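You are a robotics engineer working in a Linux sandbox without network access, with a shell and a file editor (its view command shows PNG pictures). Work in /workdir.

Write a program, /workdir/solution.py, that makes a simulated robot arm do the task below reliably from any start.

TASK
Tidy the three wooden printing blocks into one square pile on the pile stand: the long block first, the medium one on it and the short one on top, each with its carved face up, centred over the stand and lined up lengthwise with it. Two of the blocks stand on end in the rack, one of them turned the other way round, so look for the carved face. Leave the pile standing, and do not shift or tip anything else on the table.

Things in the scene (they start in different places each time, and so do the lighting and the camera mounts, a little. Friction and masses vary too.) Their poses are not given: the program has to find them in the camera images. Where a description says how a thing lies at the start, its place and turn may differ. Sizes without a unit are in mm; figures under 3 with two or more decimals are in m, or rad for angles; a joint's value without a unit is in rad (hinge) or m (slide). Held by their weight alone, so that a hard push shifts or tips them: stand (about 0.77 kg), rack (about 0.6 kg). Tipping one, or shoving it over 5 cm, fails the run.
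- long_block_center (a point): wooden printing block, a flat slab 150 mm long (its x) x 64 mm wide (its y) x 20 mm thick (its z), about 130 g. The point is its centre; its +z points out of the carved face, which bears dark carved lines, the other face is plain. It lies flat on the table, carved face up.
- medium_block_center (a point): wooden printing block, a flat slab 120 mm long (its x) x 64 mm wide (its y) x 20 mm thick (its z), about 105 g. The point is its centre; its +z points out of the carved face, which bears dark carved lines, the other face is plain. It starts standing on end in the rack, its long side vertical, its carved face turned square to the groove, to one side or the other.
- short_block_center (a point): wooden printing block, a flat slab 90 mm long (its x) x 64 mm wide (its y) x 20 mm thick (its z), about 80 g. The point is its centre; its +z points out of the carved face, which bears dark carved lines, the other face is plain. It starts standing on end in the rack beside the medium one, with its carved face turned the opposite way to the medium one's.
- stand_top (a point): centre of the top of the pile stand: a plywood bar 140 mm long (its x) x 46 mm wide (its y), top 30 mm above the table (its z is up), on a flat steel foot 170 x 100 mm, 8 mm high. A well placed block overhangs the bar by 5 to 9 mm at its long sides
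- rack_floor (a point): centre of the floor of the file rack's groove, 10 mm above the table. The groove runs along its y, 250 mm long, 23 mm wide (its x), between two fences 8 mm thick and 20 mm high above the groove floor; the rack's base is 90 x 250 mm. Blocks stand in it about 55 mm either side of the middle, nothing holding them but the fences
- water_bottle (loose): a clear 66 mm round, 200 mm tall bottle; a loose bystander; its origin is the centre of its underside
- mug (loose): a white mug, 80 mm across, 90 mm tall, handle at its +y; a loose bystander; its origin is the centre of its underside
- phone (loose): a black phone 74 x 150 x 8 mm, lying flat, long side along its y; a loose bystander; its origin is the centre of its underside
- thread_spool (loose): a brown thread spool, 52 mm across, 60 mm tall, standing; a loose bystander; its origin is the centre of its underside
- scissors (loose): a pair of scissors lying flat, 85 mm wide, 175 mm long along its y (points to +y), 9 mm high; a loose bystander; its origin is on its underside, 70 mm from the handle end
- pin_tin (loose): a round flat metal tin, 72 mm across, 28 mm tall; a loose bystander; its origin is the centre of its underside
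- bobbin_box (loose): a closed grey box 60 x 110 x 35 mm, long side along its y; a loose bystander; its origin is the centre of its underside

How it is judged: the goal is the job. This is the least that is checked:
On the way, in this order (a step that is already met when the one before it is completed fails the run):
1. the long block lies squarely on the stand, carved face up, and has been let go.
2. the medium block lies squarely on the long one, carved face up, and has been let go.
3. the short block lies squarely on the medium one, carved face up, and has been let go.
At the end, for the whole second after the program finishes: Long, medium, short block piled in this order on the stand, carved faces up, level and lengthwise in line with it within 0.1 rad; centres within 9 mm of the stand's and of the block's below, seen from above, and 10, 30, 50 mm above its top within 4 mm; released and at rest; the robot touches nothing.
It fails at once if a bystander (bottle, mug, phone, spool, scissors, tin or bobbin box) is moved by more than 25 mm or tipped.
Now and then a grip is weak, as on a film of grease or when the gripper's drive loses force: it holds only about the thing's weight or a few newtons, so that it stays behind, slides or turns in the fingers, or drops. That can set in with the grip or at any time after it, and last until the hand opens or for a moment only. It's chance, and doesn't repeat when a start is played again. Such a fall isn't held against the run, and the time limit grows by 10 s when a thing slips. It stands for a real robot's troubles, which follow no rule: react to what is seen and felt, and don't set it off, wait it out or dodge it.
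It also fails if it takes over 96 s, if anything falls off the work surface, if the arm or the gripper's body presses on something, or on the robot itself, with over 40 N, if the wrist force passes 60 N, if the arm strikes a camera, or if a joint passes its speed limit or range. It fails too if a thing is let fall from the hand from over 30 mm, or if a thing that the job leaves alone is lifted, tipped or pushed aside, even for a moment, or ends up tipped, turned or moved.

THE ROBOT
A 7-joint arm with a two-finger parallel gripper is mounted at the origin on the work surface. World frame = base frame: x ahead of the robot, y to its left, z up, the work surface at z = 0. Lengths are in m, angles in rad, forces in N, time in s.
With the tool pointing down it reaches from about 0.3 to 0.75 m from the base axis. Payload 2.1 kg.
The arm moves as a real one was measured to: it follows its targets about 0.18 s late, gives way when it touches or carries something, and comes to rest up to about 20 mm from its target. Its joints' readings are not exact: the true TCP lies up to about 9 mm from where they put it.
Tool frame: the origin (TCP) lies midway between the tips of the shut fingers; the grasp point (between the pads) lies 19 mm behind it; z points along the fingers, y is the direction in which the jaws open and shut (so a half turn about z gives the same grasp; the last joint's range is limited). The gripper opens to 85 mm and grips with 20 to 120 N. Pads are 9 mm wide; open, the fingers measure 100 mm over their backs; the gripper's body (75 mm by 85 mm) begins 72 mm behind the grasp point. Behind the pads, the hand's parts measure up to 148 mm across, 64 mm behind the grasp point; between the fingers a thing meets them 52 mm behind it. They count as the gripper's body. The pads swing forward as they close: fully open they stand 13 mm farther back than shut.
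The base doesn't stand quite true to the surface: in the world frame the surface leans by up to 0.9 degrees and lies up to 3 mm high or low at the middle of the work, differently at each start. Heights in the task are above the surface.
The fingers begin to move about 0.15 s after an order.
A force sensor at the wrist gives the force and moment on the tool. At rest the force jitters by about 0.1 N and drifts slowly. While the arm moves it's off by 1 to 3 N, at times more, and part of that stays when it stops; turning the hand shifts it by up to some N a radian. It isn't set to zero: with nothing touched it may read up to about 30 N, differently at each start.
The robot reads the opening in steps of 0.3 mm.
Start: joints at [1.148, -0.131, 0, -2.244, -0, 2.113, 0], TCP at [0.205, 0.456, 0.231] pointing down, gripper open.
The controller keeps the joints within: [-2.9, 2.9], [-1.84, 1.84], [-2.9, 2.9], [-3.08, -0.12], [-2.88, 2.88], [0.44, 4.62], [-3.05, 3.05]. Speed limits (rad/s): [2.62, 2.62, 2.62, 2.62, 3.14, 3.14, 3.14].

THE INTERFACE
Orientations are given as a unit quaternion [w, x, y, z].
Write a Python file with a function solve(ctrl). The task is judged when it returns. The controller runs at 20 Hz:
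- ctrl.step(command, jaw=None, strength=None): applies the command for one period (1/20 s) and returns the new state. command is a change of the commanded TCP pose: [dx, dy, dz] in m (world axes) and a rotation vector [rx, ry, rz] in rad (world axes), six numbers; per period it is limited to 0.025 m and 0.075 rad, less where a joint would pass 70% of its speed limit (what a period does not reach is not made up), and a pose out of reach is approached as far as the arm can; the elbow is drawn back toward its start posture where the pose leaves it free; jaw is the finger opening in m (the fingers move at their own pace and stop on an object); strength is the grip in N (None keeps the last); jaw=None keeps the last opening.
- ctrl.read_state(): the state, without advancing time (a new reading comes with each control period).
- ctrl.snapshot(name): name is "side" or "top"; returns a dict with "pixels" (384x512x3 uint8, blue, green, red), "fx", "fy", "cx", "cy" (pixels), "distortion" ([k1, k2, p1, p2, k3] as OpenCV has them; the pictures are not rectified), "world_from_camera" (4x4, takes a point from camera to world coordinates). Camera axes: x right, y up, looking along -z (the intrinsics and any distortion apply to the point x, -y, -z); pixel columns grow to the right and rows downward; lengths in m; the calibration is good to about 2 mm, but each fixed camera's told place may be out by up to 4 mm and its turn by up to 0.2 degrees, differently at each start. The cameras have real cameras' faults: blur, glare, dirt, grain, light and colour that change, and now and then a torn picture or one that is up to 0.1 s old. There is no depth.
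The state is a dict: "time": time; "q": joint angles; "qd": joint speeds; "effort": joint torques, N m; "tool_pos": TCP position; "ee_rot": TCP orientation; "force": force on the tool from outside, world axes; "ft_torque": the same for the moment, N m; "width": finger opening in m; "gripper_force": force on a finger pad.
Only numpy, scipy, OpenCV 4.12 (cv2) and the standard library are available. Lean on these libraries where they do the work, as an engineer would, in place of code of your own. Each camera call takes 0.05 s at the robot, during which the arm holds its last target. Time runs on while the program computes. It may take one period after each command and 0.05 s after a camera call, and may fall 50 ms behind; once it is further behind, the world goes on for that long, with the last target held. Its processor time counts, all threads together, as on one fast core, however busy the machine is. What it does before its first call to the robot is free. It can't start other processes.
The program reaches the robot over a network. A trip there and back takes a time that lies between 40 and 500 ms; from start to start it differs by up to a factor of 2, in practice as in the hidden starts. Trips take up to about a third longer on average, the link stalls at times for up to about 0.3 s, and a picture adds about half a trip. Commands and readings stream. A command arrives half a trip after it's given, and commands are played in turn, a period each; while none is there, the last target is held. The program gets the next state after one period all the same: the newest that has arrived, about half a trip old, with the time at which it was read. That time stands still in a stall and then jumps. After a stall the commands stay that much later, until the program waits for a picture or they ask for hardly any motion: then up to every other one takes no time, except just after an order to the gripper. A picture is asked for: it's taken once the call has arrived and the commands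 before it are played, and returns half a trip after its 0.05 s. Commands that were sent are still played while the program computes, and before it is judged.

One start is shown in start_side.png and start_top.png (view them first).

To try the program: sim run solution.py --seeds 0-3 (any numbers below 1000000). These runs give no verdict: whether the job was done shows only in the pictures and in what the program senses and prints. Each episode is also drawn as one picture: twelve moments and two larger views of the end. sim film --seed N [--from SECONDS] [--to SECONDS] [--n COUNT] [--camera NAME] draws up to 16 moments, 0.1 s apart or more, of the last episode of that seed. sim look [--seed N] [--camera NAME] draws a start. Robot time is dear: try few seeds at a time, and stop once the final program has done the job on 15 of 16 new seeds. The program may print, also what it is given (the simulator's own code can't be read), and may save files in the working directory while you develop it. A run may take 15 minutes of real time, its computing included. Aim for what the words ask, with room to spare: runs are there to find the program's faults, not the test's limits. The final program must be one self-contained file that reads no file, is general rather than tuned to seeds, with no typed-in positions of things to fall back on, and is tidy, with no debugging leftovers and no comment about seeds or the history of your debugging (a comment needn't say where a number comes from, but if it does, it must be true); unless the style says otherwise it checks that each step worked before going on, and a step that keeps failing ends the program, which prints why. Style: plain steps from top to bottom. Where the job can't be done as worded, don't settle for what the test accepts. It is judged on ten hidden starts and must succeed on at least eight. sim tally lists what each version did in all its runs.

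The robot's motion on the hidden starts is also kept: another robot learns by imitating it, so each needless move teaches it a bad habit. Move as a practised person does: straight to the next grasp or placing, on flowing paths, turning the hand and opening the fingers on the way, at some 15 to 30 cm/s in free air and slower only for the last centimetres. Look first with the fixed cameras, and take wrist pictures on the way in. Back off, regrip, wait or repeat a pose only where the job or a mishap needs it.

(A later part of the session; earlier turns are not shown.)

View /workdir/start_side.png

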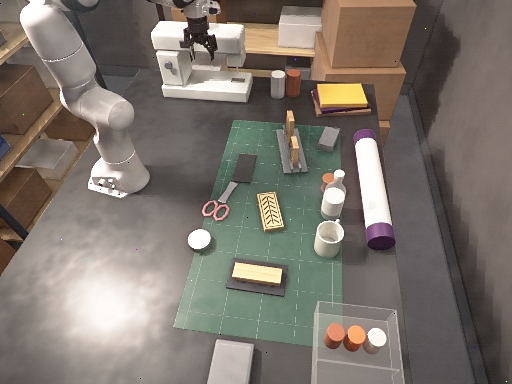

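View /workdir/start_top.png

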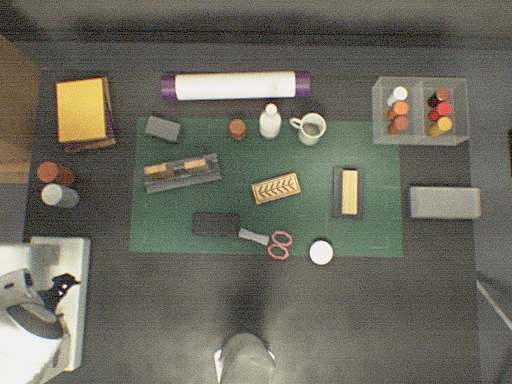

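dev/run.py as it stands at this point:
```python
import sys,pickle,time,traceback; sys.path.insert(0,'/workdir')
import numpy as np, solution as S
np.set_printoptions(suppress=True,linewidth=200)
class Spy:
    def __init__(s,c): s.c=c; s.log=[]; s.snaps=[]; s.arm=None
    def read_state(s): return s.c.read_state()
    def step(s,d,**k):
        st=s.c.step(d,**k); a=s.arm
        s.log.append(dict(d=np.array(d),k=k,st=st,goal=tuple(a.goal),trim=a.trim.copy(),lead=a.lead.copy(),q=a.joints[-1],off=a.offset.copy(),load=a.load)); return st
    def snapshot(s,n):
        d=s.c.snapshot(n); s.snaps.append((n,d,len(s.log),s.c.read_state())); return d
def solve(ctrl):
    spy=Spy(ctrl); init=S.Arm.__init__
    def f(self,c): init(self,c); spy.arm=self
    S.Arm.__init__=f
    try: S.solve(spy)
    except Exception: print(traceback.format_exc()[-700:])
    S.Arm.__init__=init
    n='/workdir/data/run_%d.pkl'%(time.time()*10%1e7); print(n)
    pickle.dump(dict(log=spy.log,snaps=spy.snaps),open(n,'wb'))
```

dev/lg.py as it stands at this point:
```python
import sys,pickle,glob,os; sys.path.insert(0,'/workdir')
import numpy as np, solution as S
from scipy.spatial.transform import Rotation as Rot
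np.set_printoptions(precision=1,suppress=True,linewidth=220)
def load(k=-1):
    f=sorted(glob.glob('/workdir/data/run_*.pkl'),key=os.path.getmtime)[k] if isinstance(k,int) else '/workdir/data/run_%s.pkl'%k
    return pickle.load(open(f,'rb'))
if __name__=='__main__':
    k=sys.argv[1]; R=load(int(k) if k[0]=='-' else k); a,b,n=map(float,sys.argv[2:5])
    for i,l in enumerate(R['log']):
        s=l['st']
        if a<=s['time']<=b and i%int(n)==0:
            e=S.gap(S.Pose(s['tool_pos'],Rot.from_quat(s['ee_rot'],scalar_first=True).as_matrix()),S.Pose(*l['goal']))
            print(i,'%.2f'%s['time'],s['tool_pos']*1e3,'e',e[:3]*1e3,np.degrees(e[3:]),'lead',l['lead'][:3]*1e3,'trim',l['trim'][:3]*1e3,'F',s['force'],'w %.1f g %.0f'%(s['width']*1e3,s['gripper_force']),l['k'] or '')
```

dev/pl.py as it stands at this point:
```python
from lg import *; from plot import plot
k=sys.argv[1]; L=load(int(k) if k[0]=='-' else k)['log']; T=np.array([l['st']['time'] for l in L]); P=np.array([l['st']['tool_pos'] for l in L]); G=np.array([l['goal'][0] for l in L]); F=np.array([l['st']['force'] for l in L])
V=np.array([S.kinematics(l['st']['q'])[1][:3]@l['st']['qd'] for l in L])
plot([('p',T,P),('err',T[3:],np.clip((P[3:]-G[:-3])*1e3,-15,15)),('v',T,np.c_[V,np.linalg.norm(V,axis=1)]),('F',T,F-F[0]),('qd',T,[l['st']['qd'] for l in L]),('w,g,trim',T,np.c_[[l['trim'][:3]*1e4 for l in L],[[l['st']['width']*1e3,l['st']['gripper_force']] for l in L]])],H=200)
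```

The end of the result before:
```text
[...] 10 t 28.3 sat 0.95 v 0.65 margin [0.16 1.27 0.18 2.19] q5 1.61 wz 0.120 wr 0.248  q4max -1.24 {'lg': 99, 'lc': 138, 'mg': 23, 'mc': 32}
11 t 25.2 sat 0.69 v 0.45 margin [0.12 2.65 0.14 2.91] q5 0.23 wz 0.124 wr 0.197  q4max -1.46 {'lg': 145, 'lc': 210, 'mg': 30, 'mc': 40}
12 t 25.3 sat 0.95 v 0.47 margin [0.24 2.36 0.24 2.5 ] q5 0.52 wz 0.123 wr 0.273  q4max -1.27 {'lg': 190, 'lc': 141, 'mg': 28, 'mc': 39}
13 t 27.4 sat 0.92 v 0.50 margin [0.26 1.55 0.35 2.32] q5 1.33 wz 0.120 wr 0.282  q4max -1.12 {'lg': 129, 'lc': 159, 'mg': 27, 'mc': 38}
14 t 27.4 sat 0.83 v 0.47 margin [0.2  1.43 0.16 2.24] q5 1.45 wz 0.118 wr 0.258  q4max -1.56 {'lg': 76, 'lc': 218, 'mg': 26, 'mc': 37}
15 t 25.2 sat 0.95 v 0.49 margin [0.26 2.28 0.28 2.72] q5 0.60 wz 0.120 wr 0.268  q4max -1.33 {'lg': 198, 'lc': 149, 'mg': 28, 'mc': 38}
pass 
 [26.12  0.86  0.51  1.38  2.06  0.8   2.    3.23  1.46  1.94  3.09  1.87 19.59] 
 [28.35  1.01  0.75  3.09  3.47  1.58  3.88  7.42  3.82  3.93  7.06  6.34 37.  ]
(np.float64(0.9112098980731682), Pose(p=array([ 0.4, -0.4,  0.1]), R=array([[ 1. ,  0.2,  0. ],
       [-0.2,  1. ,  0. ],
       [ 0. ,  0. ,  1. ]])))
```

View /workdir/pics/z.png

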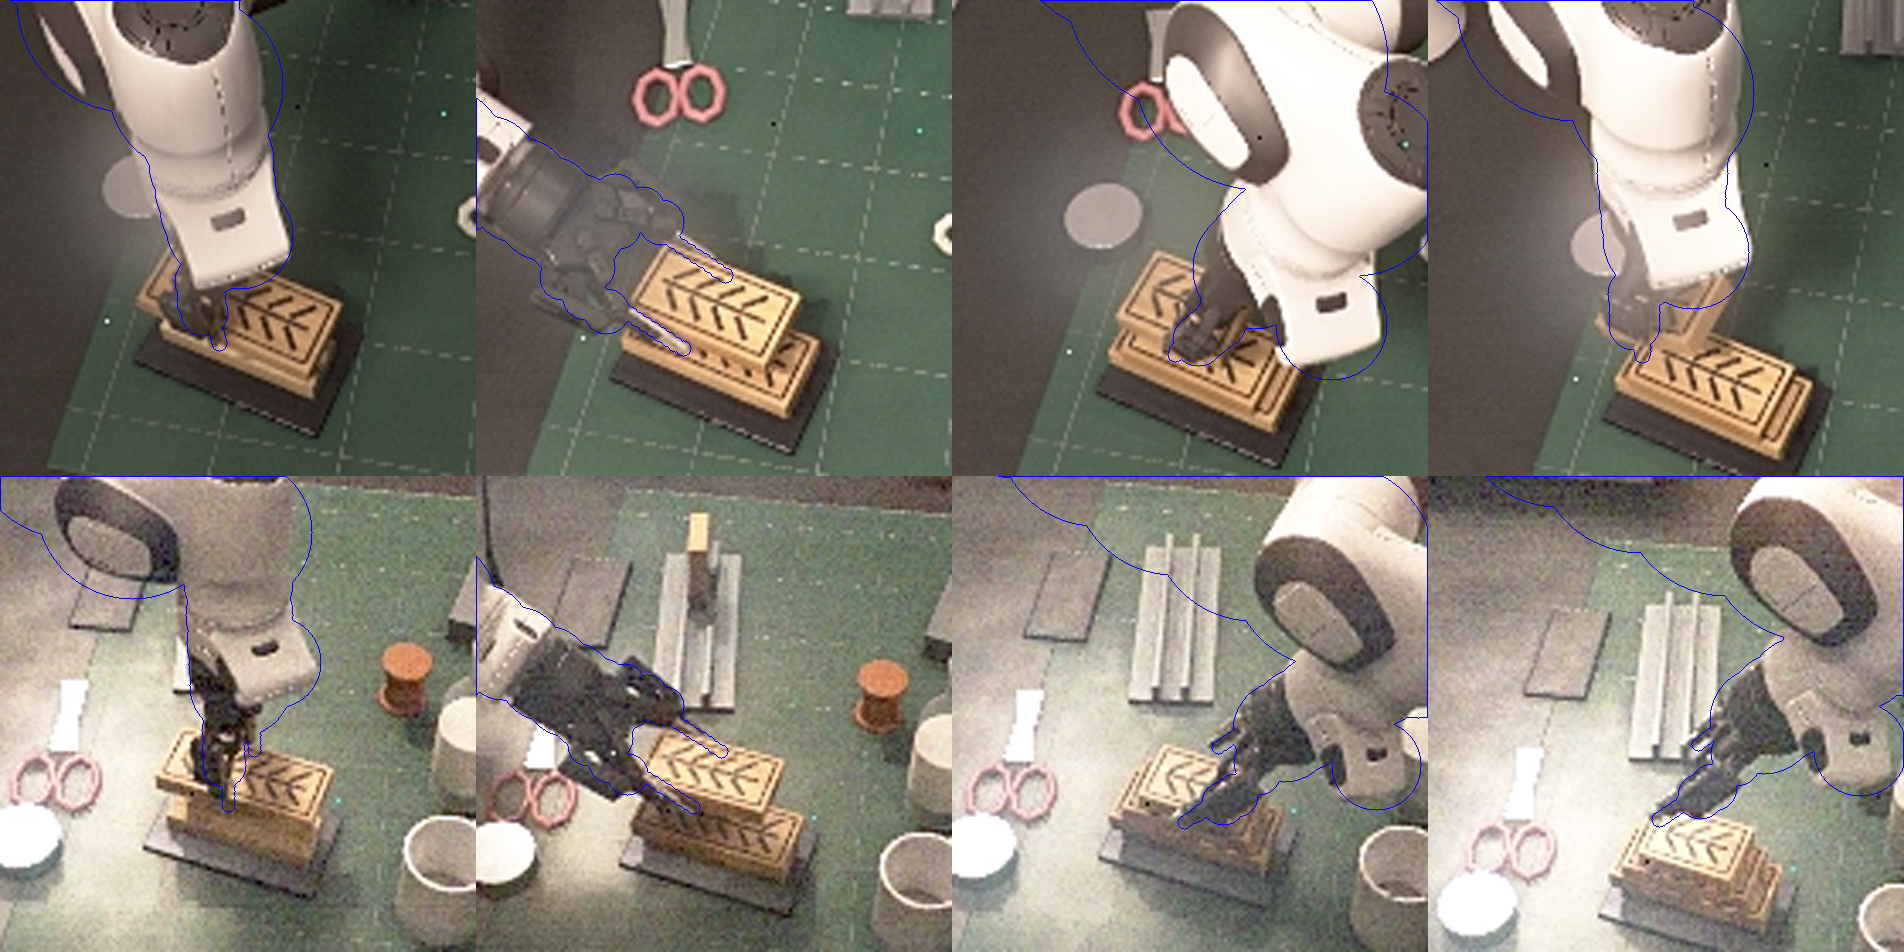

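```bash
cd /workdir; sim run dev/run.py --seeds 16 | grep -v "^seed.*drawn"; sim run dev/run.py --seeds 19-21
```

```text
seed 16: ran (33.98 s, 0.82 s of it while the program computed)
  peaks (forces smoothed over 0.04 s; joint_speed as a share of its limit): {'wrist_N': 13.69, 'joint_speed': 0.53}
  printed:
      long [0.88, 0.89] [ 0.5695 -0.1564  0.0085] stand [ 0.456 -0.389  0.   ]
      rack [0.46 0.46 0.57] [-0.4 -6.1  0. ]
      evidence 0.41
    long 0.0
      table touch 8.9 [-0.0009 -0.0001  0.0089 -0.0068 -0.001   0.0016]
      grip 60.9 78 [ 0.0004  0.0005  0.0006  0.0012 -0.0016  0.0016]
      sight long [(0.0, [0.0, 0.0], 0.0), (0.9, [-0.3, 2.8], 0.5)]
      hover miss [-0.2  2.6 -0.3]
      seat [-0.0009 -0.0008 -0.0003  0.0013  0.001  -0.0012]
      sight long [(0.0, [0.0, 0.0], 0.0), (0.9, [0.7, 0.9], 0.4)]
    medium 10.8
      grip 62.6 76 [-0.0008 -0.0006 -0.0014  0.0025  0.0001 -0.0028]
      sight medium [(0.83, [0.0, -0.8], 1.5), (0.84, [-2.4, 3.2], -2.7)]
      hover miss [-0.8  0.7 -4.8]
      seat [ 0.0019 -0.0024  0.0033 -0.0057 -0.0027  0.0019]
      sight medium [(0.83, [-3.9, 4.2], 1.0), (0.93, [-0.6, 4.7], 0.3)]
    short 20.9
      grip 60.2 78 [-0.0001  0.0004  0.0005 -0.0011 -0.0031  0.0011]
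      sight short [(0.0, [0.0, 0.0], 0.0), (0.82, [-3.5, -1.3], -0.3)]
      hover miss [-3.8 -0.7 -1. ]
      seat [-0.0009 -0.0015  0.0037 -0.0033  0.001   0.0037]
      sight short [(0.0, [0.0, 0.0], 0.0), (0.92, [-0.3, 1.5], 0.0)]
    The pile stands.
    /workdir/data/run_2201201.pkl
1 run
seed 19: ran (36.87 s, 1.0 s of it while the program computed)
  peaks (forces smoothed over 0.04 s; joint_speed as a share of its limit): {'wrist_N': 15.51, 'joint_speed': 0.46}
  printed:
      long [0.89, 0.87] [ 0.5576 -0.1197  0.0115] stand [ 0.422 -0.308  0.   ]
      rack [0.42 0.5  0.56] [0.3 1.7 0. ]
      evidence 1.35
    long 0.0
      table touch 3.4 [-0.001   0.0007  0.0034 -0.0048 -0.0004  0.0026]
      grip 61.2 68 [ 0.0007  0.0016 -0.0003  0.0022 -0.0015  0.0027]
    long block: the block slipped out of the fingers 7.1
      sight long [(0.33, [-18.6, 10.4], 3.2), (0.89, [0.2, 8.5], 1.6)]
      found [ 0.551 -0.125  0.012] [0. 0. 1.]
    long 8.4
      table touch -0.0 [-0.0005 -0.0003 -0.     -0.0015 -0.0009 -0.0021]
      grip 60.9 78 [ 0.0008 -0.0001 -0.0014  0.0008 -0.0022 -0.0026]
      sight long [(0.0, [0.0, 0.0], 0.0), (0.89, [-0.8, -5.2], -0.1)]
      hover miss [-1.  -4.7  0.5]
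      seat [-0.0022 -0.0011 -0.0008 -0.0029  0.0017 -0.0019]
      sight long [(0.0, [0.0, 0.0], 0.0), (0.9, [0.7, 1.6], 0.0)]
    medium 15.0
      grip 62.2 76 [-0.0009 -0.0005 -0.0031  0.0025  0.005  -0.0011]
      sight medium [(0.9, [2.1, 2.3], 0.0), (0.9, [5.1, -0.9], -0.9)]
      hover miss [2.9 1.2 4.4]
      seat [ 0.0004 -0.0015  0.0013 -0.0052 -0.0087  0.0001]
      sight medium [(0.89, [-0.4, 0.9], -0.3), (0.92, [-0.6, 1.8], -0.1)]
    short 25.3
      grip 60.2 78 [-0.0004 -0.      0.0005 -0.0007 -0.0002 -0.0004]
      sight short [(0.0, [0.0, 0.0], 0.0), (0.85, [0.2, -0.2], -0.6)]
      hover miss [ 0.1 -0.1 -0.2]
      seat [-0.0011  0.001   0.0027 -0.0023  0.0036  0.0032]
      sight short [(0.0, [0.0, 0.0], 0.0), (0.91, [1.8, -1.0], -0.2)]
    The pile stands.
    /workdir/data/run_2201577.pkl
seed 20: ran (33.46 s, 0.87 s of it while the program computed)
  peaks (forces smoothed over 0.04 s; joint_speed as a share of its limit): {'wrist_N': 19.31, 'joint_speed': 0.65}
  printed:
      long [0.85, 0.85] [ 0.4943 -0.1077  0.0069] stand [ 0.463 -0.33   0.   ]
      rack [0.41 0.46 0.52] [  1.  -11.5   0. ]
      evidence 0.98
    long 0.0
      table touch 8.3 [-0.0011 -0.0006  0.0083 -0.004  -0.002  -0.003 ]
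      grip 60.9 79 [-0.0001  0.0004 -0.0003  0.0018 -0.0007  0.0016]
      sight long [(0.0, [0.0, 0.0], 0.0), (0.88, [-1.4, 1.1], 0.4)]
      hover miss [-1.3  1.  -0.1]
      seat [-0.001  -0.002   0.0024  0.0002 -0.0021 -0.0021]
      sight long [(0.0, [0.0, 0.0], 0.0), (0.89, [-0.4, 2.6], -0.1)]
    medium 9.7
      grip 62.2 76 [-0.001  -0.0004 -0.002   0.0018  0.0036 -0.0023]
      sight medium [(0.88, [-1.8, 2.3], -1.0), (0.92, [0.0, -0.7], -0.5)]
      hover miss [-1.   1.2  3.4]
      seat [ 0.001  -0.0013 -0.0036 -0.004  -0.0026  0.0011]
      sight medium [(0.86, [-1.7, 3.2], -1.1), (0.92, [-1.4, 4.1], -0.5)]
    short 19.7
      grip 60.9 62 [-0.0002  0.0004  0.0001  0.0008 -0.0038  0.0014]
      sight short [(0.0, [0.0, 0.0], 0.0), (0.9, [-6.3, 0.7], 0.1)]
      hover miss [-6.   0.2  0.8]
      seat [-0.0023 -0.0013  0.0007 -0.0053  0.0042  0.0045]
      sight short [(0.0, [0.0, 0.0], 0.0), (0.91, [0.8, 2.5], 0.2)]
    The pile stands.
    /workdir/data/run_2201516.pkl
seed 21: ran (30.51 s, 0.82 s of it while the program computed)
  peaks (forces smoothed over 0.04 s; joint_speed as a share of its limit): {'wrist_N': 16.97, 'joint_speed': 0.53}
  printed:
      long [0.87, 0.88] [ 0.4729 -0.248   0.0124] stand [ 0.612 -0.086  0.   ]
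      rack [0.33 0.35 0.47] [ 0.4 -3.6  0. ]
      evidence 1.79
    long 0.0
      table touch 5.2 [-0.0007  0.      0.0052 -0.0036 -0.001  -0.0011]
      grip 60.9 77 [ 0.0003  0.0008  0.001   0.0021 -0.0009  0.0023]
      sight long [(0.0, [0.0, 0.0], 0.0), (0.71, [-0.6, -2.1], -0.5)]
      hover miss [-0.7 -1.8  0.3]
      seat [-0.0009  0.0001 -0.001  -0.002  -0.0005  0.0019]
      sight long [(0.0, [0.0, 0.0], 0.0), (0.79, [0.6, 1.1], -0.3)]
    medium 10.1
      grip 62.2 76 [-0.     -0.0004 -0.0014  0.0041  0.0002 -0.0022]
      sight medium [(0.89, [3.1, 2.5], -0.9), (0.88, [5.2, 0.0], -1.4)]
      hover miss [4.  2.2 2.8]
      seat [ 0.0003  0.0006  0.0018 -0.0034 -0.008   0.0002]
      sight medium [(0.88, [-1.3, 0.4], -0.9), (0.86, [1.2, -0.6], -1.3)]
    short 19.4
      grip 60.5 77 [-0.0004  0.0005  0.0023 -0.0014  0.0026  0.0019]
      sight short [(0.0, [0.0, 0.0], 0.0), (0.77, [-1.7, 0.7], -0.2)]
      hover miss [-1.5  0.2  0.6]
      seat [-0.0004 -0.0017  0.0036 -0.0049  0.0005  0.0029]
      sight short [(0.0, [0.0, 0.0], 0.0), (0.87, [0.6, -0.7], -0.4)]
    The pile stands.
    /workdir/data/run_2201493.pkl
seed 19 drawn, picture: /workdir/pics/film_29_19.png
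seed 20 drawn, picture: /workdir/pics/film_29_20.png
seed 21 drawn, picture: /workdir/pics/film_29_21.png
3 run
```

```bash
cd /workdir/dev; python3 lg.py 2201577 5.8 7.2 2;  python3 lg.py 2201201 18.0 21.0 1; python3 pl.py 2201516
```

View /workdir/pics/z.png

```text
86 5.84 [ 558.  -119.6   -6.5] e [ 1.4 -0.6 -8.2] [ 0.  -0.2  0.2] lead [-6.8  0.2  8.9] trim [0.8 0.8 1.4] F [-2.4 -6.6  6. ] w 85.2 g 0 
88 5.94 [ 558.3 -118.7   -2.7] e [ 1.6  0.3 -4.5] [ 0.1 -0.2  0.1] lead [-6.1  0.1 10.2] trim [0.8 0.8 1.4] F [-2.7 -6.5  5.8] w 75.2 g 0 
90 6.04 [ 558.3 -118.     1.5] e [ 1.7  0.9 -0.2] [ 0.1 -0.1  0.2] lead [-5.9 -0.  10. ] trim [0.8 0.8 1.4] F [-2.1 -6.5  5. ] w 61.2 g 68 
92 6.14 [ 557.8 -117.8    3.6] e [1.2 1.1 1.4] [0.2 0.  0.2] lead [-4.7 -0.  15.2] trim [0.7 0.7 1.3] F [-2.  -6.6  5.1] w 60.5 g 78 
94 6.24 [ 557.1 -117.8    3.1] e [ 0.4  1.2 -1.6] [0.2 0.1 0.2] lead [-5.3  0.1 21.5] trim [0.6 0.6 1.1] F [-2.2 -6.5  4.9] w 60.5 g 78 
96 6.33 [ 556.3 -117.7    2.4] e [ 0.4  1.7 -8.7] [0.2 0.2 0. ] lead [-8.5 -0.9 28.9] trim [0.6 0.5 1. ] F [-2.3 -6.7  5.2] w 63.3 g 16 
98 6.44 [ 556.3 -117.8    2.7] e [  3.5   3.4 -19.4] [ 0.2  0.2 -0.4] lead [-14.8  -3.6  35.6] trim [0.6 0.3 1. ] F [-2.3 -6.5  4.8] w 63.3 g 14 
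100 6.53 [ 557.5 -118.     4.9] e [ 11.2   6.8 -32.4] [ 0.2  0.  -1.4] lead [-21.8  -7.1  41. ] trim [0.6 0.2 1. ] F [-2.6 -5.9  5.1] w 63.3 g 14 
102 6.64 [ 558.4 -118.7   10.9] e [ 22.5  12.  -45.2] [ 0.2 -0.2 -2.8] lead [-26.5  -9.8  44.6] trim [0.5 0.1 1. ] F [-1.7 -6.4  4.3] w 63.3 g 12 
104 6.74 [ 557.  -120.    20.8] e [ 34.1  18.4 -56. ] [ 0.2 -0.4 -4.4] lead [-28.8 -12.   42. ] trim [0.3 0.1 1. ] F [-1.5 -6.1  4.8] w 58.5 g 0 
106 6.84 [ 552.1 -123.4   35.7] e [ 43.1  24.2 -60.6] [ 0.1 -0.5 -5.8] lead [-25.1 -10.   34.5] trim [0.1 0.1 1. ] F [-1.4 -5.9  4.9] w 35.2 g 0 
108 6.93 [ 543.9 -128.9   52.9] e [ 44.9  25.4 -57.4] [ 0.1 -0.5 -5.9] lead [-15.5  -5.1  16.7] trim [-0.1  0.1  0.9] F [-2.  -5.9  5.8] w 13.3 g 0 
110 7.04 [ 530.6 -137.7   76. ] e [ 35.8  19.4 -40.2] [ 0.1 -0.6 -4.6] lead [-7.2 -0.5  5.8] trim [-0.2  0.1  0.8] F [-1.  -6.7  5.8] w 0.0 g 0 
112 7.14 [ 516.2 -147.    96.8] e [ 21.8  10.3 -19.9] [ 0.2 -0.6 -2.7] lead [-6.1 -0.9  9. ] trim [-0.4  0.1  0.7] F [-2.7 -6.3  7.3] w 0.0 g 0 
302 18.00 [ 474.  -304.3  134.5] e [13.4 59.5 23.6] [ 1.2 10.7 -2.6] lead [  6.9 -21.3   3. ] trim [ 0.5 -0.2  0.3] F [ 2.3 -0.2  2.4] w 62.2 g 77 
303 18.04 [ 473.1 -313.1  132.2] e [14.1 57.9 24. ] [ 1.7 10.  -1.8] lead [  6.1 -18.1   5.6] trim [ 0.4 -0.1  0.2] F [2.2 0.2 2.4] w 62.2 g 77 
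304 18.10 [ 471.5 -325.3  128.6] e [13.8 51.4 22.6] [ 2.2  8.5 -0.9] lead [  5.3 -15.1   7.7] trim [ 0.4 -0.1  0.2] F [ 2.1 -0.7  2.3] w 62.2 g 77 
305 18.16 [ 469.4 -337.4  124.5] e [12.6 43.5 20.2] [2.3 6.8 0.1] lead [  4.6 -12.3   9.2] trim [ 0.3 -0.   0.1] F [ 3.1 -1.8  1.9] w 62.2 g 77 
306 18.20 [ 467.4 -345.8  121.4] e [11.3 37.9 18.2] [2.2 5.8 0.7] lead [ 3.9 -9.6  9.9] trim [0.3 0.  0. ] F [ 3.1 -1.3  1.9] w 62.2 g 77 
307 18.25 [ 464.8 -355.3  117.6] e [ 9. 30. 15.] [1.8 4.5 1. ] lead [ 3.8 -8.3  8.8] trim [ 0.2  0.1 -0. ] F [ 3.8 -1.5  1. ] w 62.2 g 77 
308 18.31 [ 461.6 -365.   113.2] e [ 5.9 21.  10.9] [1.3 3.1 1.1] lead [ 3.9 -8.1  6.6] trim [ 0.1  0.1 -0.1] F [ 2.7 -1.5  1.7] w 62.2 g 77 
309 18.36 [ 459.  -371.2  109.5] e [ 3.4 15.1  7.3] [1.  2.2 1.1] lead [ 2.9 -7.2  4. ] trim [ 0.1  0.2 -0.2] F [ 2.6 -1.   1.7] w 62.2 g 77 
310 18.40 [ 457.1 -375.   106.8] e [ 1.6 11.4  4.6] [0.8 1.6 1. ] lead [ 0.7 -4.7  3.7] trim [ 0.1  0.2 -0.2] F [ 3.1 -1.2  2.2] w 62.2 g 77 
311 18.46 [ 455.  -379.4  103.8] e [-0.6  7.   1.6] [0.5 1.  0.7] lead [-1.7 -2.   4.1] trim [ 0.2  0.2 -0.2] F [ 2.2 -0.7  1.1] w 62.2 g 77 
312 18.51 [ 453.8 -381.9  101.8] e [-1.8  4.5 -0.4] [0.4 0.7 0.4] lead [-3.4 -0.1  4.9] trim [ 0.3  0.2 -0.2] F [ 2.1 -0.8  1.4] w 62.2 g 77 
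313 18.54 [ 453.4 -382.9  100.8] e [-2.2  3.4 -1.4] [0.3 0.6 0.2] lead [-3.6  0.3  5.9] trim [ 0.5  0.1 -0. ] F [ 2.7 -0.6  1.4] w 62.2 g 77 
314 18.60 [ 453.4 -383.8  100.5] e [-2.2  2.6 -1.7] [0.2 0.4 0.1] lead [-3.7  0.7  6.7] trim [0.7 0.1 0.1] F [ 2.8 -0.4  2.2] w 62.2 g 77 
315 18.66 [ 453.9 -384.1  100.2] e [-1.7  2.3 -2. ] [0.2 0.4 0.1] lead [-3.9  0.9  7.3] trim [ 0.9 -0.   0.3] F [ 3.  -0.2  3.1] w 62.2 g 77 
316 18.69 [ 454.3 -384.    99.7] e [-1.3  2.4 -2.4] [0.2 0.4 0.1] lead [-4.   1.1  7.8] trim [ 1.  -0.1  0.5] F [2.8 0.2 2.1] w 62.2 g 77 
317 19.29 [ 456.  -385.6  101.4] e [ 0.4  0.7 -0.7] [0.1 0.3 0. ] lead [-5.9  0.3  7.2] trim [ 1.1 -0.3  0.7] F [ 2.9 -0.1  1.9] w 62.2 g 77 
318 19.35 [ 456.2 -385.4  101.6] e [ 0.6  1.  -0.3] [0.1 0.3 0. ] lead [-3.5  1.1  4.6] trim [ 1.1 -0.3  0.7] F [ 3.  -0.   2.1] w 62.2 g 77 
319 19.40 [ 456.3 -385.2  101.6] e [0.8 1.1 0.5] [0.1 0.2 0.1] lead [-2.8  0.1 -0.4] trim [ 1.1 -0.4  0.7] F [3.2 0.1 1.9] w 62.2 g 77 
320 19.46 [ 456.4 -385.1  101.6] e [1.  1.1 1.8] [0.1 0.2 0.1] lead [-2.  -1.2 -5.8] trim [ 1.1 -0.5  0.7] F [3.1 0.2 2.1] w 62.2 g 77 
321 19.51 [ 456.5 -385.   101.5] e [1.  1.1 3.8] [0.1 0.3 0.1] lead [-0.4 -2.8 -8.9] trim [ 1.  -0.5  0.7] F [2.9 0.  2.1] w 62.2 g 77 
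322 19.56 [ 456.5 -385.   101.2] e [1.2 1.  6.4] [0.1 0.3 0.1] lead [  1.9  -5.9 -10.7] trim [ 1.  -0.6  0.7] F [ 3.3 -0.2  2. ] w 62.2 g 77 
323 19.61 [ 456.6 -384.9  100.6] e [1.4 0.9 9.2] [0.1 0.4 0.1] lead [  4.2  -9.1 -11.2] trim [ 1.  -0.7  0.7] F [3.2 0.1 2.4] w 62.2 g 77 
324 19.66 [ 456.5 -384.8   99.4] e [ 1.4  0.9 11.9] [0.2 0.5 0.1] lead [  5.  -10.3 -10.1] trim [ 0.9 -0.8  0.7] F [ 2.5 -0.2  2.4] w 62.2 g 77 
325 19.70 [ 456.3 -384.8   97.9] e [ 1.2  0.8 14.1] [0.2 0.6 0.1] lead [  4.9 -10.5  -8.2] trim [ 0.8 -0.9  0.7] F [ 3.4 -0.4  2.3] w 62.2 g 77 
326 19.76 [ 455.8 -384.6   94.9] e [ 0.8  0.9 14.5] [0.2 0.7 0.1] lead [  4.9 -10.8  -6.2] trim [ 0.8 -0.9  0.7] F [ 3.1 -0.2  2.6] w 62.2 g 77 
327 19.81 [ 455.5 -384.7   91.6] e [ 0.4  0.8 14.3] [0.2 0.8 0.1] lead [  4.6 -10.7  -4.5] trim [ 0.8 -1.   0.7] F [3.1 0.4 2.2] w 62.2 g 77 
328 19.85 [ 455.4 -385.    88.7] e [ 0.4  0.5 14. ] [0.1 0.8 0. ] lead [  4.4 -10.5  -3.4] trim [ 0.8 -1.   0.7] F [ 3.  -0.   1.7] w 62.2 g 77 
329 19.90 [ 455.5 -385.6   85.1] e [ 0.5 -0.1 12.6] [0.1 0.8 0. ] lead [  4.2 -10.3  -2.9] trim [ 0.8 -1.1  0.7] F [ 2.9 -0.3  1.8] w 62.2 g 77 
330 19.95 [ 455.7 -386.2   81.6] e [ 0.6 -0.7 11. ] [0.  0.7 0. ] lead [  4.1 -10.1  -3. ] trim [ 0.8 -1.1  0.7] F [ 3.1 -0.4  1.8] w 62.2 g 77 
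331 20.01 [ 455.8 -386.6   78. ] e [ 0.8 -1.1  9.2] [-0.   0.6  0. ] lead [  4.  -10.   -3.4] trim [ 0.8 -1.1  0.7] F [3.4 0.3 1.7] w 62.2 g 77 
332 20.06 [ 455.9 -386.8   75.2] e [ 0.8 -1.3  8.2] [-0.   0.6  0. ] lead [  4.  -10.   -3.8] trim [ 0.8 -1.   0.7] F [ 3.3 -0.1  1.5] w 62.2 g 77 
333 20.10 [ 455.9 -386.9   73.2] e [ 0.9 -1.4  7.9] [-0.   0.5  0. ] lead [ 4.  -9.9 -4.1] trim [ 0.8 -0.9  0.7] F [ 2.9 -0.4  2.1] w 62.2 g 77 
334 20.15 [ 455.9 -387.    71.1] e [ 0.9 -1.5  7.5] [-0.   0.5  0. ] lead [ 4.  -9.9 -4.1] trim [ 0.7 -0.9  0.7] F [1.9 0.2 4.6] w 62.2 g 77 
335 20.21 [ 456.4 -387.3   70.6] e [ 1.4 -1.8  8.8] [-0.2  0.2  0.1] lead [ 3.9 -9.9 -4.1] trim [ 0.7 -0.8  0.7] F [2.5 0.6 4.8] w 62.2 g 77 
336 20.26 [ 456.8 -387.7   70.6] e [ 1.8 -2.2 10.5] [-0.3 -0.   0.1] lead [ 3.8 -9.9 -3.7] trim [ 0.6 -0.6  0.7] F [2.9 0.2 3.9] w 62.2 g 78 
337 20.30 [ 456.9 -387.9   70.3] e [ 1.9 -2.4 11.6] [-0.3 -0.2  0.1] lead [ 3.8 -9.8 -2.9] trim [ 0.5 -0.5  0.7] F [2.5 0.1 4.9] w 62.2 g 77 
338 20.36 [ 457.2 -388.1   69.8] e [ 0.2 -0.2 -0.5] [-0.4 -0.4  0.1] lead [-2.8 -6.  -3. ] trim [ 0.4 -0.3  0.6] F [2.3 0.2 5.9] w 62.2 g 77 {'jaw': 0.085}
339 20.41 [ 457.4 -388.3   69.5] e [ 0.5 -0.4 -0.8] [-0.5 -0.5  0.1] lead [-1.3 -3.3 -2.2] trim [ 0.4 -0.3  0.6] F [2.2 0.3 6.2] w 62.2 g 77 
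340 20.46 [ 457.6 -388.5   69.2] e [ 0.7 -0.6 -1.1] [-0.6 -0.7  0.1] lead [-2.5 -1.9 -2.4] trim [ 0.4 -0.3  0.6] F [2.2 0.3 6.2] w 62.2 g 77 
341 20.51 [ 457.8 -388.6   69. ] e [ 0.8 -0.7 -1.2] [-0.7 -0.9  0.1] lead [-3.4 -0.4 -2.5] trim [ 0.4 -0.3  0.6] F [ 2.6 -0.1  5.8] w 62.2 g 77
```

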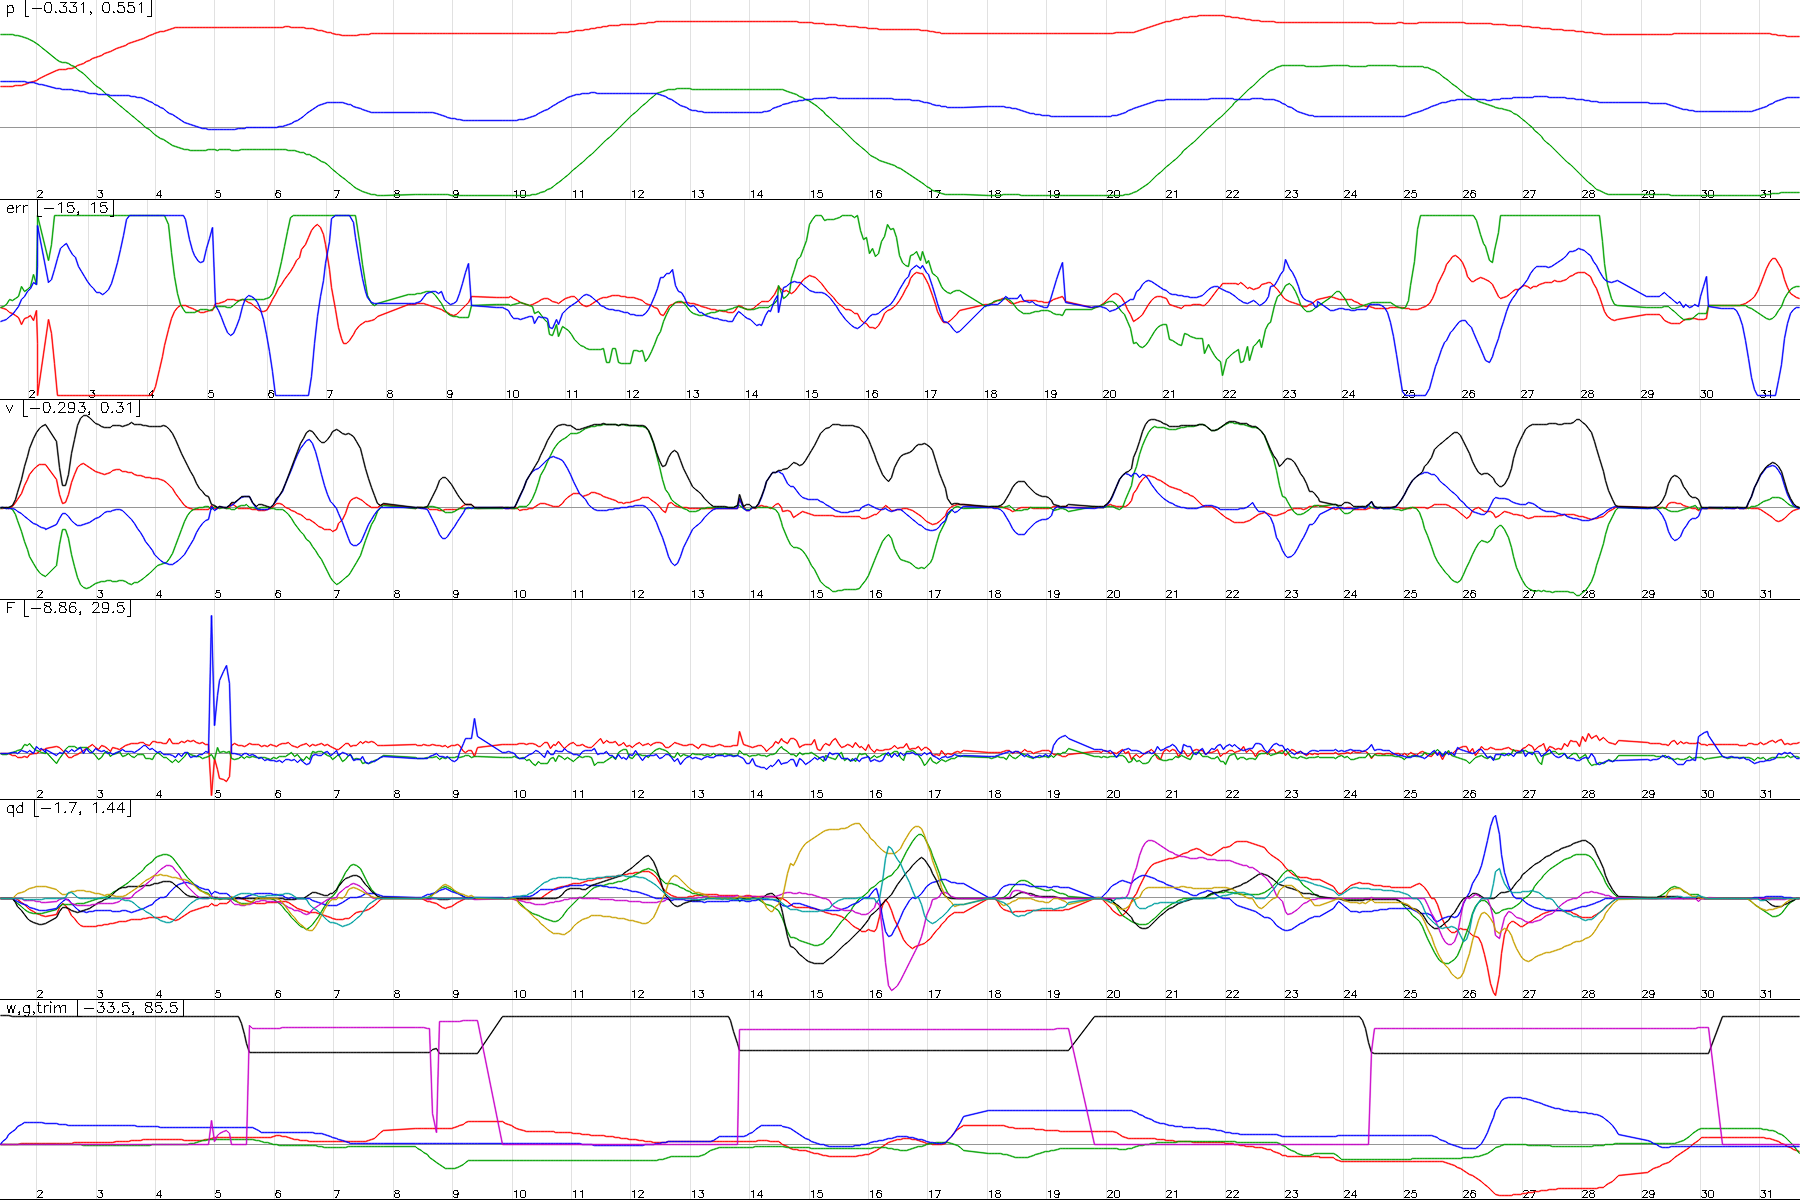

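```bash
cd /workdir && wc solution.py && sed -n 1,420p solution.py
```

```bash
cd /workdir && sed -n 420,830p solution.py
```

```bash
cd /workdir && sed -n 830,1300p solution.py; cat dev/run.py; sim tally
```

```text
 1238  7772 58934 solution.py
"""Pile the long, medium and short printing blocks on the stand, carved faces up.

A block that stands in the rack is gripped across its width with the hand leaning over its
carved face, so that one quarter turn about the jaw axis lays it face up. Each block is
measured against the stand in the cameras just above the pile, then lowered until it touches.

A pose is a pair (position, rotation matrix). Things are located in the cameras' frame, with
the table at z = 0; Arm.offset is the step from the robot's own readings to that frame.
"""
from collections import deque, namedtuple
from functools import lru_cache

import cv2
import numpy as np
from scipy.interpolate import BSpline
from scipy.ndimage import gaussian_filter1d, maximum_filter1d
from scipy.optimize import minimize
from scipy.spatial.transform import Rotation

Pose = namedtuple("Pose", "p R")
UP = np.array([0.0, 0.0, 1.0])

# The things. A box is (size, centre); the rack's x runs along its groove here.
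LENGTH = {"long": 0.150, "medium": 0.120, "short": 0.090}
NAMES = list(LENGTH)
WIDTH, THICK = 0.064, 0.020
ON_END = np.array([[0.0, 1, 0], [0, 0, 1], [1, 0, 0]])  # a block's length along z, its carved face toward y
STAND_TOP, RACK_FLOOR, RACK_SLOT = 0.030, 0.010, 0.055
STAND = [((0.170, 0.100, 0.008), (0, 0, 0.004)), ((0.140, 0.046, 0.022), (0, 0, 0.019))]
RACK = [((0.250, 0.090, 0.010), (0, 0, 0.005)),
        ((0.250, 0.008, 0.020), (0, 0.0155, 0.020)), ((0.250, 0.008, 0.020), (0, -0.0155, 0.020))]

# The hand.
OPEN, GRIP_FORCE = 0.085, 70.0
SHUT = {"jaw": 0.0, "strength": GRIP_FORCE}
BLOCK_WEIGHT = 8.5  # N for each metre of length
TIP_BACK = 0.0066       # the fingertips stand this far behind the TCP when they hold a block
TIP_CLEAR = 0.0035      # they stop this far short of the block's underside
THROAT = 0.052          # how far a block may reach in behind the fingertips
LEAN_IN = np.radians(27)       # the hand's usual lean when it points back toward the base
MOST_LEAN_IN = np.radians(31)  # more would bring it over the tall things behind the stand
MOST_LEAN_OUT = np.radians(68)  # more would bring the wrist near the table


class Mishap(Exception):
    """A step went wrong in a way that another try may mend."""


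class GiveUp(Exception):
    """The job cannot be finished."""


# ---------------------------------------------------------------- geometry

def turn(vector):
    return cv2.Rodrigues(np.asarray(vector, float))[0]


def turn_vector(R):
    return Rotation.from_matrix(R).as_rotvec()


def compose(a, b):
    return Pose(a.p + a.R @ b.p, a.R @ b.R)


def inverse(a):
    return Pose(-a.R.T @ a.p, a.R.T)


def moved(pose, step):
    return Pose(pose.p + step, pose.R)


def level(x, y, z, yaw):
    return Pose(np.array([x, y, z]), turn(UP * yaw))


def heading(v):
    return np.arctan2(v[1], v[0])


def outward(p):
    return np.array([p[0], p[1], 0.0]) / np.hypot(p[0], p[1])


def smoothstep(u):
    u = np.clip(u, 0, 1)
    return u * u * (3 - 2 * u)


def slab(name):
    return [((LENGTH[name], WIDTH, THICK), (0, 0, 0))]


def half_height(name, block):
    return np.abs(block.R[2]) @ slab(name)[0][0] / 2


def is_standing(block):
    return abs(block.R[2, 0]) > 0.8


def turned_over(block):
    return Pose(block.p, block.R * [1, -1, -1])


# ---------------------------------------------------------------- cameras

class View:
    """The mean of some pictures from one camera, with the camera's model."""

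    def __init__(self, shots, shift):
        shot = shots[0]
        self.focal = np.array([shot["fx"], shot["fy"]])
        self.centre = np.array([shot["cx"], shot["cy"]])
        self.distortion = shot["distortion"]
        place = np.asarray(shot["world_from_camera"])
        self.R, self.eye = place[:3, :3] * [1, -1, -1], place[:3, 3] + shift
        bgr = np.mean([s["pixels"] for s in shots], axis=0, dtype=np.float32)
        # Brightness, red against blue, red against green.
        self.colour = cv2.transform(bgr, np.array([[.33, .33, .33], [-.5, 0, .5], [0, -.7, .7]]))
        self.grey = self.colour[..., 0].copy()
        soft = cv2.GaussianBlur(self.colour, (0, 0), 0.6)
        self.slopes = [cv2.Sobel(soft, -1, *d, ksize=1, scale=0.5) for d in ((1, 0), (0, 1))]

    def project(self, points):
        c = (points - self.eye) @ self.R
        x, y = c[..., 0] / c[..., 2], c[..., 1] / c[..., 2]
        k1, k2, p1, p2, k3 = self.distortion
        r = x * x + y * y
        g = 1 + r * (k1 + r * (k2 + r * k3))
        bent = [x * g + 2 * p1 * x * y + p2 * (r + 2 * x * x), y * g + 2 * p2 * x * y + p1 * (r + 2 * y * y)]
        return (np.stack(bent, -1) * self.focal + self.centre).astype(np.float32)

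    def sample(self, image, points):
        return cv2.remap(image, self.project(points), None, cv2.INTER_CUBIC, borderMode=cv2.BORDER_REPLICATE)

    def clear(self, points, balls):
        """Which points are not hidden behind any of the balls (rows of x, y, z, radius)."""
        rays = points - self.eye
        rays /= np.linalg.norm(rays, axis=-1, keepdims=True)
        centres = balls[:, :3] - self.eye
        return ((centres ** 2).sum(1) - (rays @ centres.T) ** 2 > balls[:, 3] ** 2).all(-1)


class Cameras:
    def __init__(self, ctrl):
        self.ctrl = ctrl
        self.shifts = np.zeros((2, 3))

    def look(self, count=1):
        shots = [[self.ctrl.snapshot(name) for name in ("top", "side")] for _ in range(count)]
        return [View(s, shift) for s, shift in zip(zip(*shots), self.shifts)]

    def align(self, views, steps):
        """Shift the cameras' told places, in these views and in all later ones."""
        self.shifts += steps
        for view, step in zip(views, steps):
            view.eye = view.eye + step


def grid(pose, size, cell):
    """Points that cover a rectangle about the pose, in its xy plane."""
    u, v = ((np.arange(n) - (n - 1) / 2) * cell for n in np.rint(np.array(size) / cell).astype(int))
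    return pose.p + u[None, :, None] * pose.R[:, 0] + v[:, None, None] * pose.R[:, 1]


# ---------------------------------------------------------------- finding things by their edges

CELL, RIM = 0.004, 40
WORK_MIDDLE, WORK_SIZE = (0.52, 0.0), (0.56, 1.04)  # the part of the table within reach


def work_grid(z, cell=CELL):
    return grid(level(*WORK_MIDDLE, z, 0), WORK_SIZE, cell)


def edge_maps(views, z):
    """Strength of straight edges in the plane at height z, for 18 directions."""
    y, x = np.mgrid[-5:6, -5:6]
    total = 0
    for view in views:
        plane, maps = view.sample(view.colour, work_grid(z)), []
        for a in np.arange(18) * np.pi / 18:
            along, across = x * np.cos(a) + y * np.sin(a), y * np.cos(a) - x * np.sin(a)
            kernel = across * np.exp(-across ** 2 / 1.6 - along ** 2 / 12)
            step = cv2.filter2D(plane, -1, 2 * kernel / np.abs(kernel).sum())
            maps.append(np.sqrt(cv2.transform(step * step, np.ones((1, 3)))))
        strength = np.maximum(np.array(maps) - np.roll(maps, 9, 0), 0)
        total = total + strength / (strength + 15)
    return np.pad(total / len(views), ((0, 0), (RIM, RIM), (RIM, RIM)))


def search_outlines(outlines, count):
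    """The best (score, pose) of concentric rectangles, each (edge maps, length, width)."""
    places = work_grid(0.0)
    rows, columns = places.shape[:2]
    scores = []
    for k in range(36):
        R, votes = turn(UP * k * np.pi / 36)[:2, :2], []
        for maps, length, width in outlines:
            for j, (along, across) in enumerate([(length, width), (width, length)]):
                for s in np.linspace(0.01 - along / 2, along / 2 - 0.01, max(2, round(along / 0.025))):
                    for t in (-across / 2, across / 2):
                        x, y = np.rint(R @ ((t, s) if j else (s, t)) / CELL).astype(int) + RIM
                        votes.append(maps[(k // 2 + 9 * j) % 18, y:y + rows, x:x + columns])
        scores.append(sum(votes) / len(votes))
    best, angle, found = np.max(scores, 0), np.argmax(scores, 0), []
    for _ in range(count):
        y, x = np.unravel_index(best.argmax(), best.shape)
        found.append((best[y, x], level(*places[y, x], angle[y, x] * np.pi / 36)))
        best[max(y - 5, 0):y + 6, max(x - 5, 0):x + 6] = 0
    return found


def visible_edges(view, pose, boxes, others=()):
    """Short pieces (five points each) of the boxes' edges that the camera sees."""
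    pieces = []
    for size, centre in boxes:
        for axis in range(3):
            n = max(1, round(size[axis] / 0.03))
            along = ((np.arange(5 * n) + 0.5) / (5 * n) - 0.5) * (size[axis] - 0.004)
            for a, b in ((-.5, -.5), (-.5, .5), (.5, -.5), (.5, .5)):
                line = np.roll([0, a, b], axis) * size + centre + np.outer(along, np.eye(3)[axis])
                pieces.append(line.reshape(n, 5, 3))
    pieces = np.concatenate(pieces)
    rays = (view.eye - pose.p) @ pose.R - pieces
    hidden = np.zeros(pieces.shape[:2], bool)
    for size, centre in [*boxes, *others]:
        half = np.array(size) / 2 - 1e-4
        a, b = (centre - half - pieces) / rays, (centre + half - pieces) / rays
        hidden |= np.maximum(np.minimum(a, b).max(-1), 0) < np.maximum(a, b).min(-1)
    return pieces[~hidden.any(1)]


def edge_score(view, pose, pieces):
    """How well the pieces lie on edges in the picture, from 0 to 1."""
    pixels = view.project(pieces @ pose.R.T + pose.p)
    run = pixels[:, -1] - pixels[:, 0]
    gx, gy = (cv2.remap(s, pixels, None, cv2.INTER_CUBIC).mean(1) for s in view.slopes)
    length = np.linalg.norm(run, axis=1) + 1e-6
    contrast = np.linalg.norm(gx * run[:, 1:] - gy * run[:, :1], axis=1) / length
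    return float((length * contrast / (contrast + 25)).sum() / length.sum())


def climb(score, steps):
    """Maximise score(x) from x = 0, with first steps of the given sizes: (score, x)."""
    n = len(steps)
    simplex = np.vstack([np.zeros(n), np.eye(n)]) - 1 / (n + 1)
    best = minimize(lambda u: -score(u * steps), np.zeros(n), method="Nelder-Mead",
                    options=dict(initial_simplex=simplex, xatol=0.04, fatol=1e-3))
    return -best.fun, best.x * steps


def nudged(pose, x):
    """The pose slid by x[0], x[1] in its own plane and turned in it by x[2]."""
    return compose(pose, level(x[0], x[1], 0, x[2]))


def fit_level(view, pose, boxes):
    """Refine the place and yaw of boxes on the table. Bright tops bloom, so the last box may swell."""
    pieces = visible_edges(view, pose, boxes)
    size, centre = boxes[-1]
    tops = np.array([c[2] + s[2] / 2 for s, c in boxes])
    pieces = pieces[(np.abs(pieces[:, :, 2, None] - tops) < 1e-6).all(1).any(1)]
    swell = (pieces[..., 2:] > tops[-1] - 1e-6) * pieces * [2 / size[0], 2 / size[1], 0]
    _, x = climb(lambda x: edge_score(view, nudged(pose, x), pieces + x[3] * swell) - 4000 * x[3] ** 2,
                 [0.003, 0.003, 0.035, 0.001])
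    return nudged(pose, x)


def mean_turn(poses):
    return Rotation.from_matrix([pose.R for pose in poses]).mean().as_matrix()


# ---------------------------------------------------------------- finding blocks by their carving

MM = 0.001
MATCH = 0.45       # the least correlation that counts as a carved face
LEAST_SEEN = 0.25  # the least share of a face that is worth matching


@lru_cache
def carving(name):
    """The carved face as the cameras blur it, at 1 mm a pixel: a border, a stem and leaves."""
    length = LENGTH[name] / MM
    x, y, _ = np.moveaxis(grid(level(0, 0, 0, 0), (length - 4, WIDTH / MM - 4), 1.0), -1, 0)
    y = np.abs(y)
    lines = np.abs(np.maximum(np.abs(x) - (length / 2 - 6), y - 26)) < 1.1
    lines |= (y < 1.1) & (np.abs(x) < length / 2 - 15)
    leaves = (round(length) - 30) // 20
    for middle in 20 * (np.arange(leaves) - (leaves - 1) / 2):
        along, across = (x - middle + y - 12.5) / 2 ** 0.5, (x - middle - y + 12.5) / 2 ** 0.5
        lines |= (np.abs(along) < 11) & (np.abs(across) < 1.8)
    return cv2.GaussianBlur(lines.astype(np.float32), (0, 0), 1.5)


def dark_lines(view, face, size):
    """Thin dark lines in the plane of the face, freed of shading."""
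    grey = np.maximum(view.sample(view.grey, grid(face, size, MM)), 0) + 10
    ground = cv2.morphologyEx(grey, cv2.MORPH_CLOSE, cv2.getStructuringElement(cv2.MORPH_ELLIPSE, (11, 11)))
    return 1 - grey / ground


def match_carving(view, name, block, reach, balls=None, angles=(0.0,)):
    """Slide and turn the block in its own plane until the carving fits: (correlation, pose)."""
    size = np.array(carving(name).shape[::-1]) * MM
    face = moved(block, block.R[:, 2] * THICK / 2)
    seen = np.ones(carving(name).shape, np.float32)
    if balls is not None:
        seen = cv2.resize(view.clear(grid(face, size, 4 * MM), balls).astype(np.float32), seen.shape[::-1]).round()
    if seen.mean() < LEAST_SEEN:
        return 0.0, block
    best = (-1.0,)
    for angle in angles:
        lines = dark_lines(view, nudged(face, (0, 0, angle)), size + 2 * reach)
        for pattern in (carving(name), carving(name)[:, ::-1].copy()):
            fit = np.nan_to_num(cv2.matchTemplate(lines, pattern, cv2.TM_CCOEFF_NORMED, mask=seen), posinf=0)
            _, score, _, at = cv2.minMaxLoc(fit)
            if score > best[0]:
                best = (score, angle, at, lines, pattern)
    _, angle, at, lines, pattern = best
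    start = np.array(at) - round(reach / MM)
    v, u = np.nonzero(seen[::2, ::2])
    wanted = pattern[2 * v, 2 * u]
    points = np.c_[2 * u, 2 * v] - (np.array(pattern.shape[::-1]) - 1) / 2

    def correlation(x):
        where = points @ turn(UP * x[2])[:2, :2].T + start + x[:2] + (np.array(lines.shape[::-1]) - 1) / 2
        found = cv2.remap(lines, where[None].astype(np.float32), None, cv2.INTER_LINEAR)[0]
        return np.corrcoef(found + 1e-6 * wanted, wanted)[0, 1]

    score, x = climb(correlation, [1.5, 1.5, 0.03])
    return score, nudged(nudged(block, (0, 0, angle)), (*(start + x[:2]) * MM, x[2]))


def readable(view, name, block, balls):
    """Whether the camera can tell what is on the block's face, despite the arm and any glare."""
    points = grid(moved(block, block.R[:, 2] * THICK / 2), (LENGTH[name] - 0.01, WIDTH - 0.01), 0.004)
    clear = view.clear(points, balls)
    return clear.mean() > 0.45 and np.percentile(view.sample(view.grey, points)[clear], 30) < 240


def sight_block(views, name, block, reach, balls, angles=(0.0,), least=MATCH):
    """(view, pose) for each camera that finds the carved face near the expected pose."""
    fits = [(view, *match_carving(view, name, block, reach, balls, angles)) for view in views]
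    note(f"  sight {name}", [(round(float(s), 2), np.round((p.p - block.p) @ block.R * 1e3, 1)[:2].tolist(), round(float(np.degrees(turn_vector(block.R.T @ p.R)[2])), 1)) for _, s, p in fits])
    return [(view, pose) for view, score, pose in fits if score > least]


def triangulate(sightings, block, doubt):
    """The block's centre from the cameras' rays and its expected pose, doubted along its axes."""
    weight = block.R @ np.diag(np.array(doubt) ** -2.0) @ block.R.T
    pull = np.zeros(3)
    for view, pose in sightings:
        ray = (pose.p - view.eye) / np.linalg.norm(pose.p - view.eye)
        across = (np.eye(3) - np.outer(ray, ray)) / 0.001 ** 2
        weight, pull = weight + across, pull + across @ (pose.p - block.p)
    return block.p + np.linalg.solve(weight, pull)


# ---------------------------------------------------------------- the first look

def in_rack(name, slot):
    return (WIDTH, THICK, LENGTH[name]), (slot, 0, RACK_FLOOR + LENGTH[name] / 2)


def find_slot(views, racks, name, slots, others):
    """The best (score, place along the groove) of a standing block."""
    scores = 0
    for view, rack, trust in zip(views, racks, (0.75, 0.25)):
        pieces = visible_edges(view, rack, [in_rack(name, slots.mean())], RACK + others)
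        scores += trust * np.array([edge_score(view, rack, pieces + (s - slots.mean(), 0, 0)) for s in slots])
    return scores.max(), slots[scores.argmax()]


def standing_pose(rack, name, slot, facing):
    """A block on end in the rack, its carved face toward the rack's y (facing 1) or -y (-1)."""
    return compose(rack, Pose(np.array(in_rack(name, slot)[1]), ON_END * [1, facing, facing]))


def medium_facing(views, racks, slots):
    """Evidence that the medium block's carved face looks toward the rack's y, not -y.

    Each camera sees the carved face of one block and the plain face of the other, both in the
    same light and at a slant; the carved one is the rougher."""
    evidence = 0.0
    for view, rack in zip(views, racks):
        side = np.sign((view.eye - rack.p) @ rack.R[:, 1])
        roughness, pixels = {}, []
        for name, slot in slots.items():
            block = standing_pose(rack, name, slot, side)
            middle = block.p + block.R[:, 2] * THICK / 2 + UP * 0.008
            points = grid(Pose(middle, block.R), (0.6 * (LENGTH[name] - 0.02), WIDTH - 0.016), MM)
            grey = view.sample(view.grey, points)
            # Runs of constant depth below the face's outline, so that the outline itself adds nothing.
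            runs = grey if view is views[1] else grey.T
            roughness[name] = (runs - gaussian_filter1d(runs, 6, axis=1)).std() + 0.5
            pixels.append(cv2.contourArea(view.project(points[[0, 0, -1, -1], [0, -1, -1, 0]])))
        weight = min(1.0, min(pixels) / 40) ** 2
        evidence += side * weight * np.log(roughness["medium"] / roughness["short"])
    return evidence


TRUST_SIDE = np.array([0.5, 0.15, 0.0])  # the side camera mistakes the table's height for y


class Scene:
    """Where the stand, the rack and the blocks are, from a first look."""

    def __init__(self, cameras):
        self.views = views = cameras.look(3)
        low = edge_maps(views, 0.009)
        self.blocks = {}

        outlines = [(low, *STAND[0][0][:2]), (edge_maps(views, STAND_TOP), *STAND[1][0][:2])]
        score, guess = search_outlines(outlines, 1)[0]
        if score < 0.3:
            raise Mishap("the stand is not to be seen")
```

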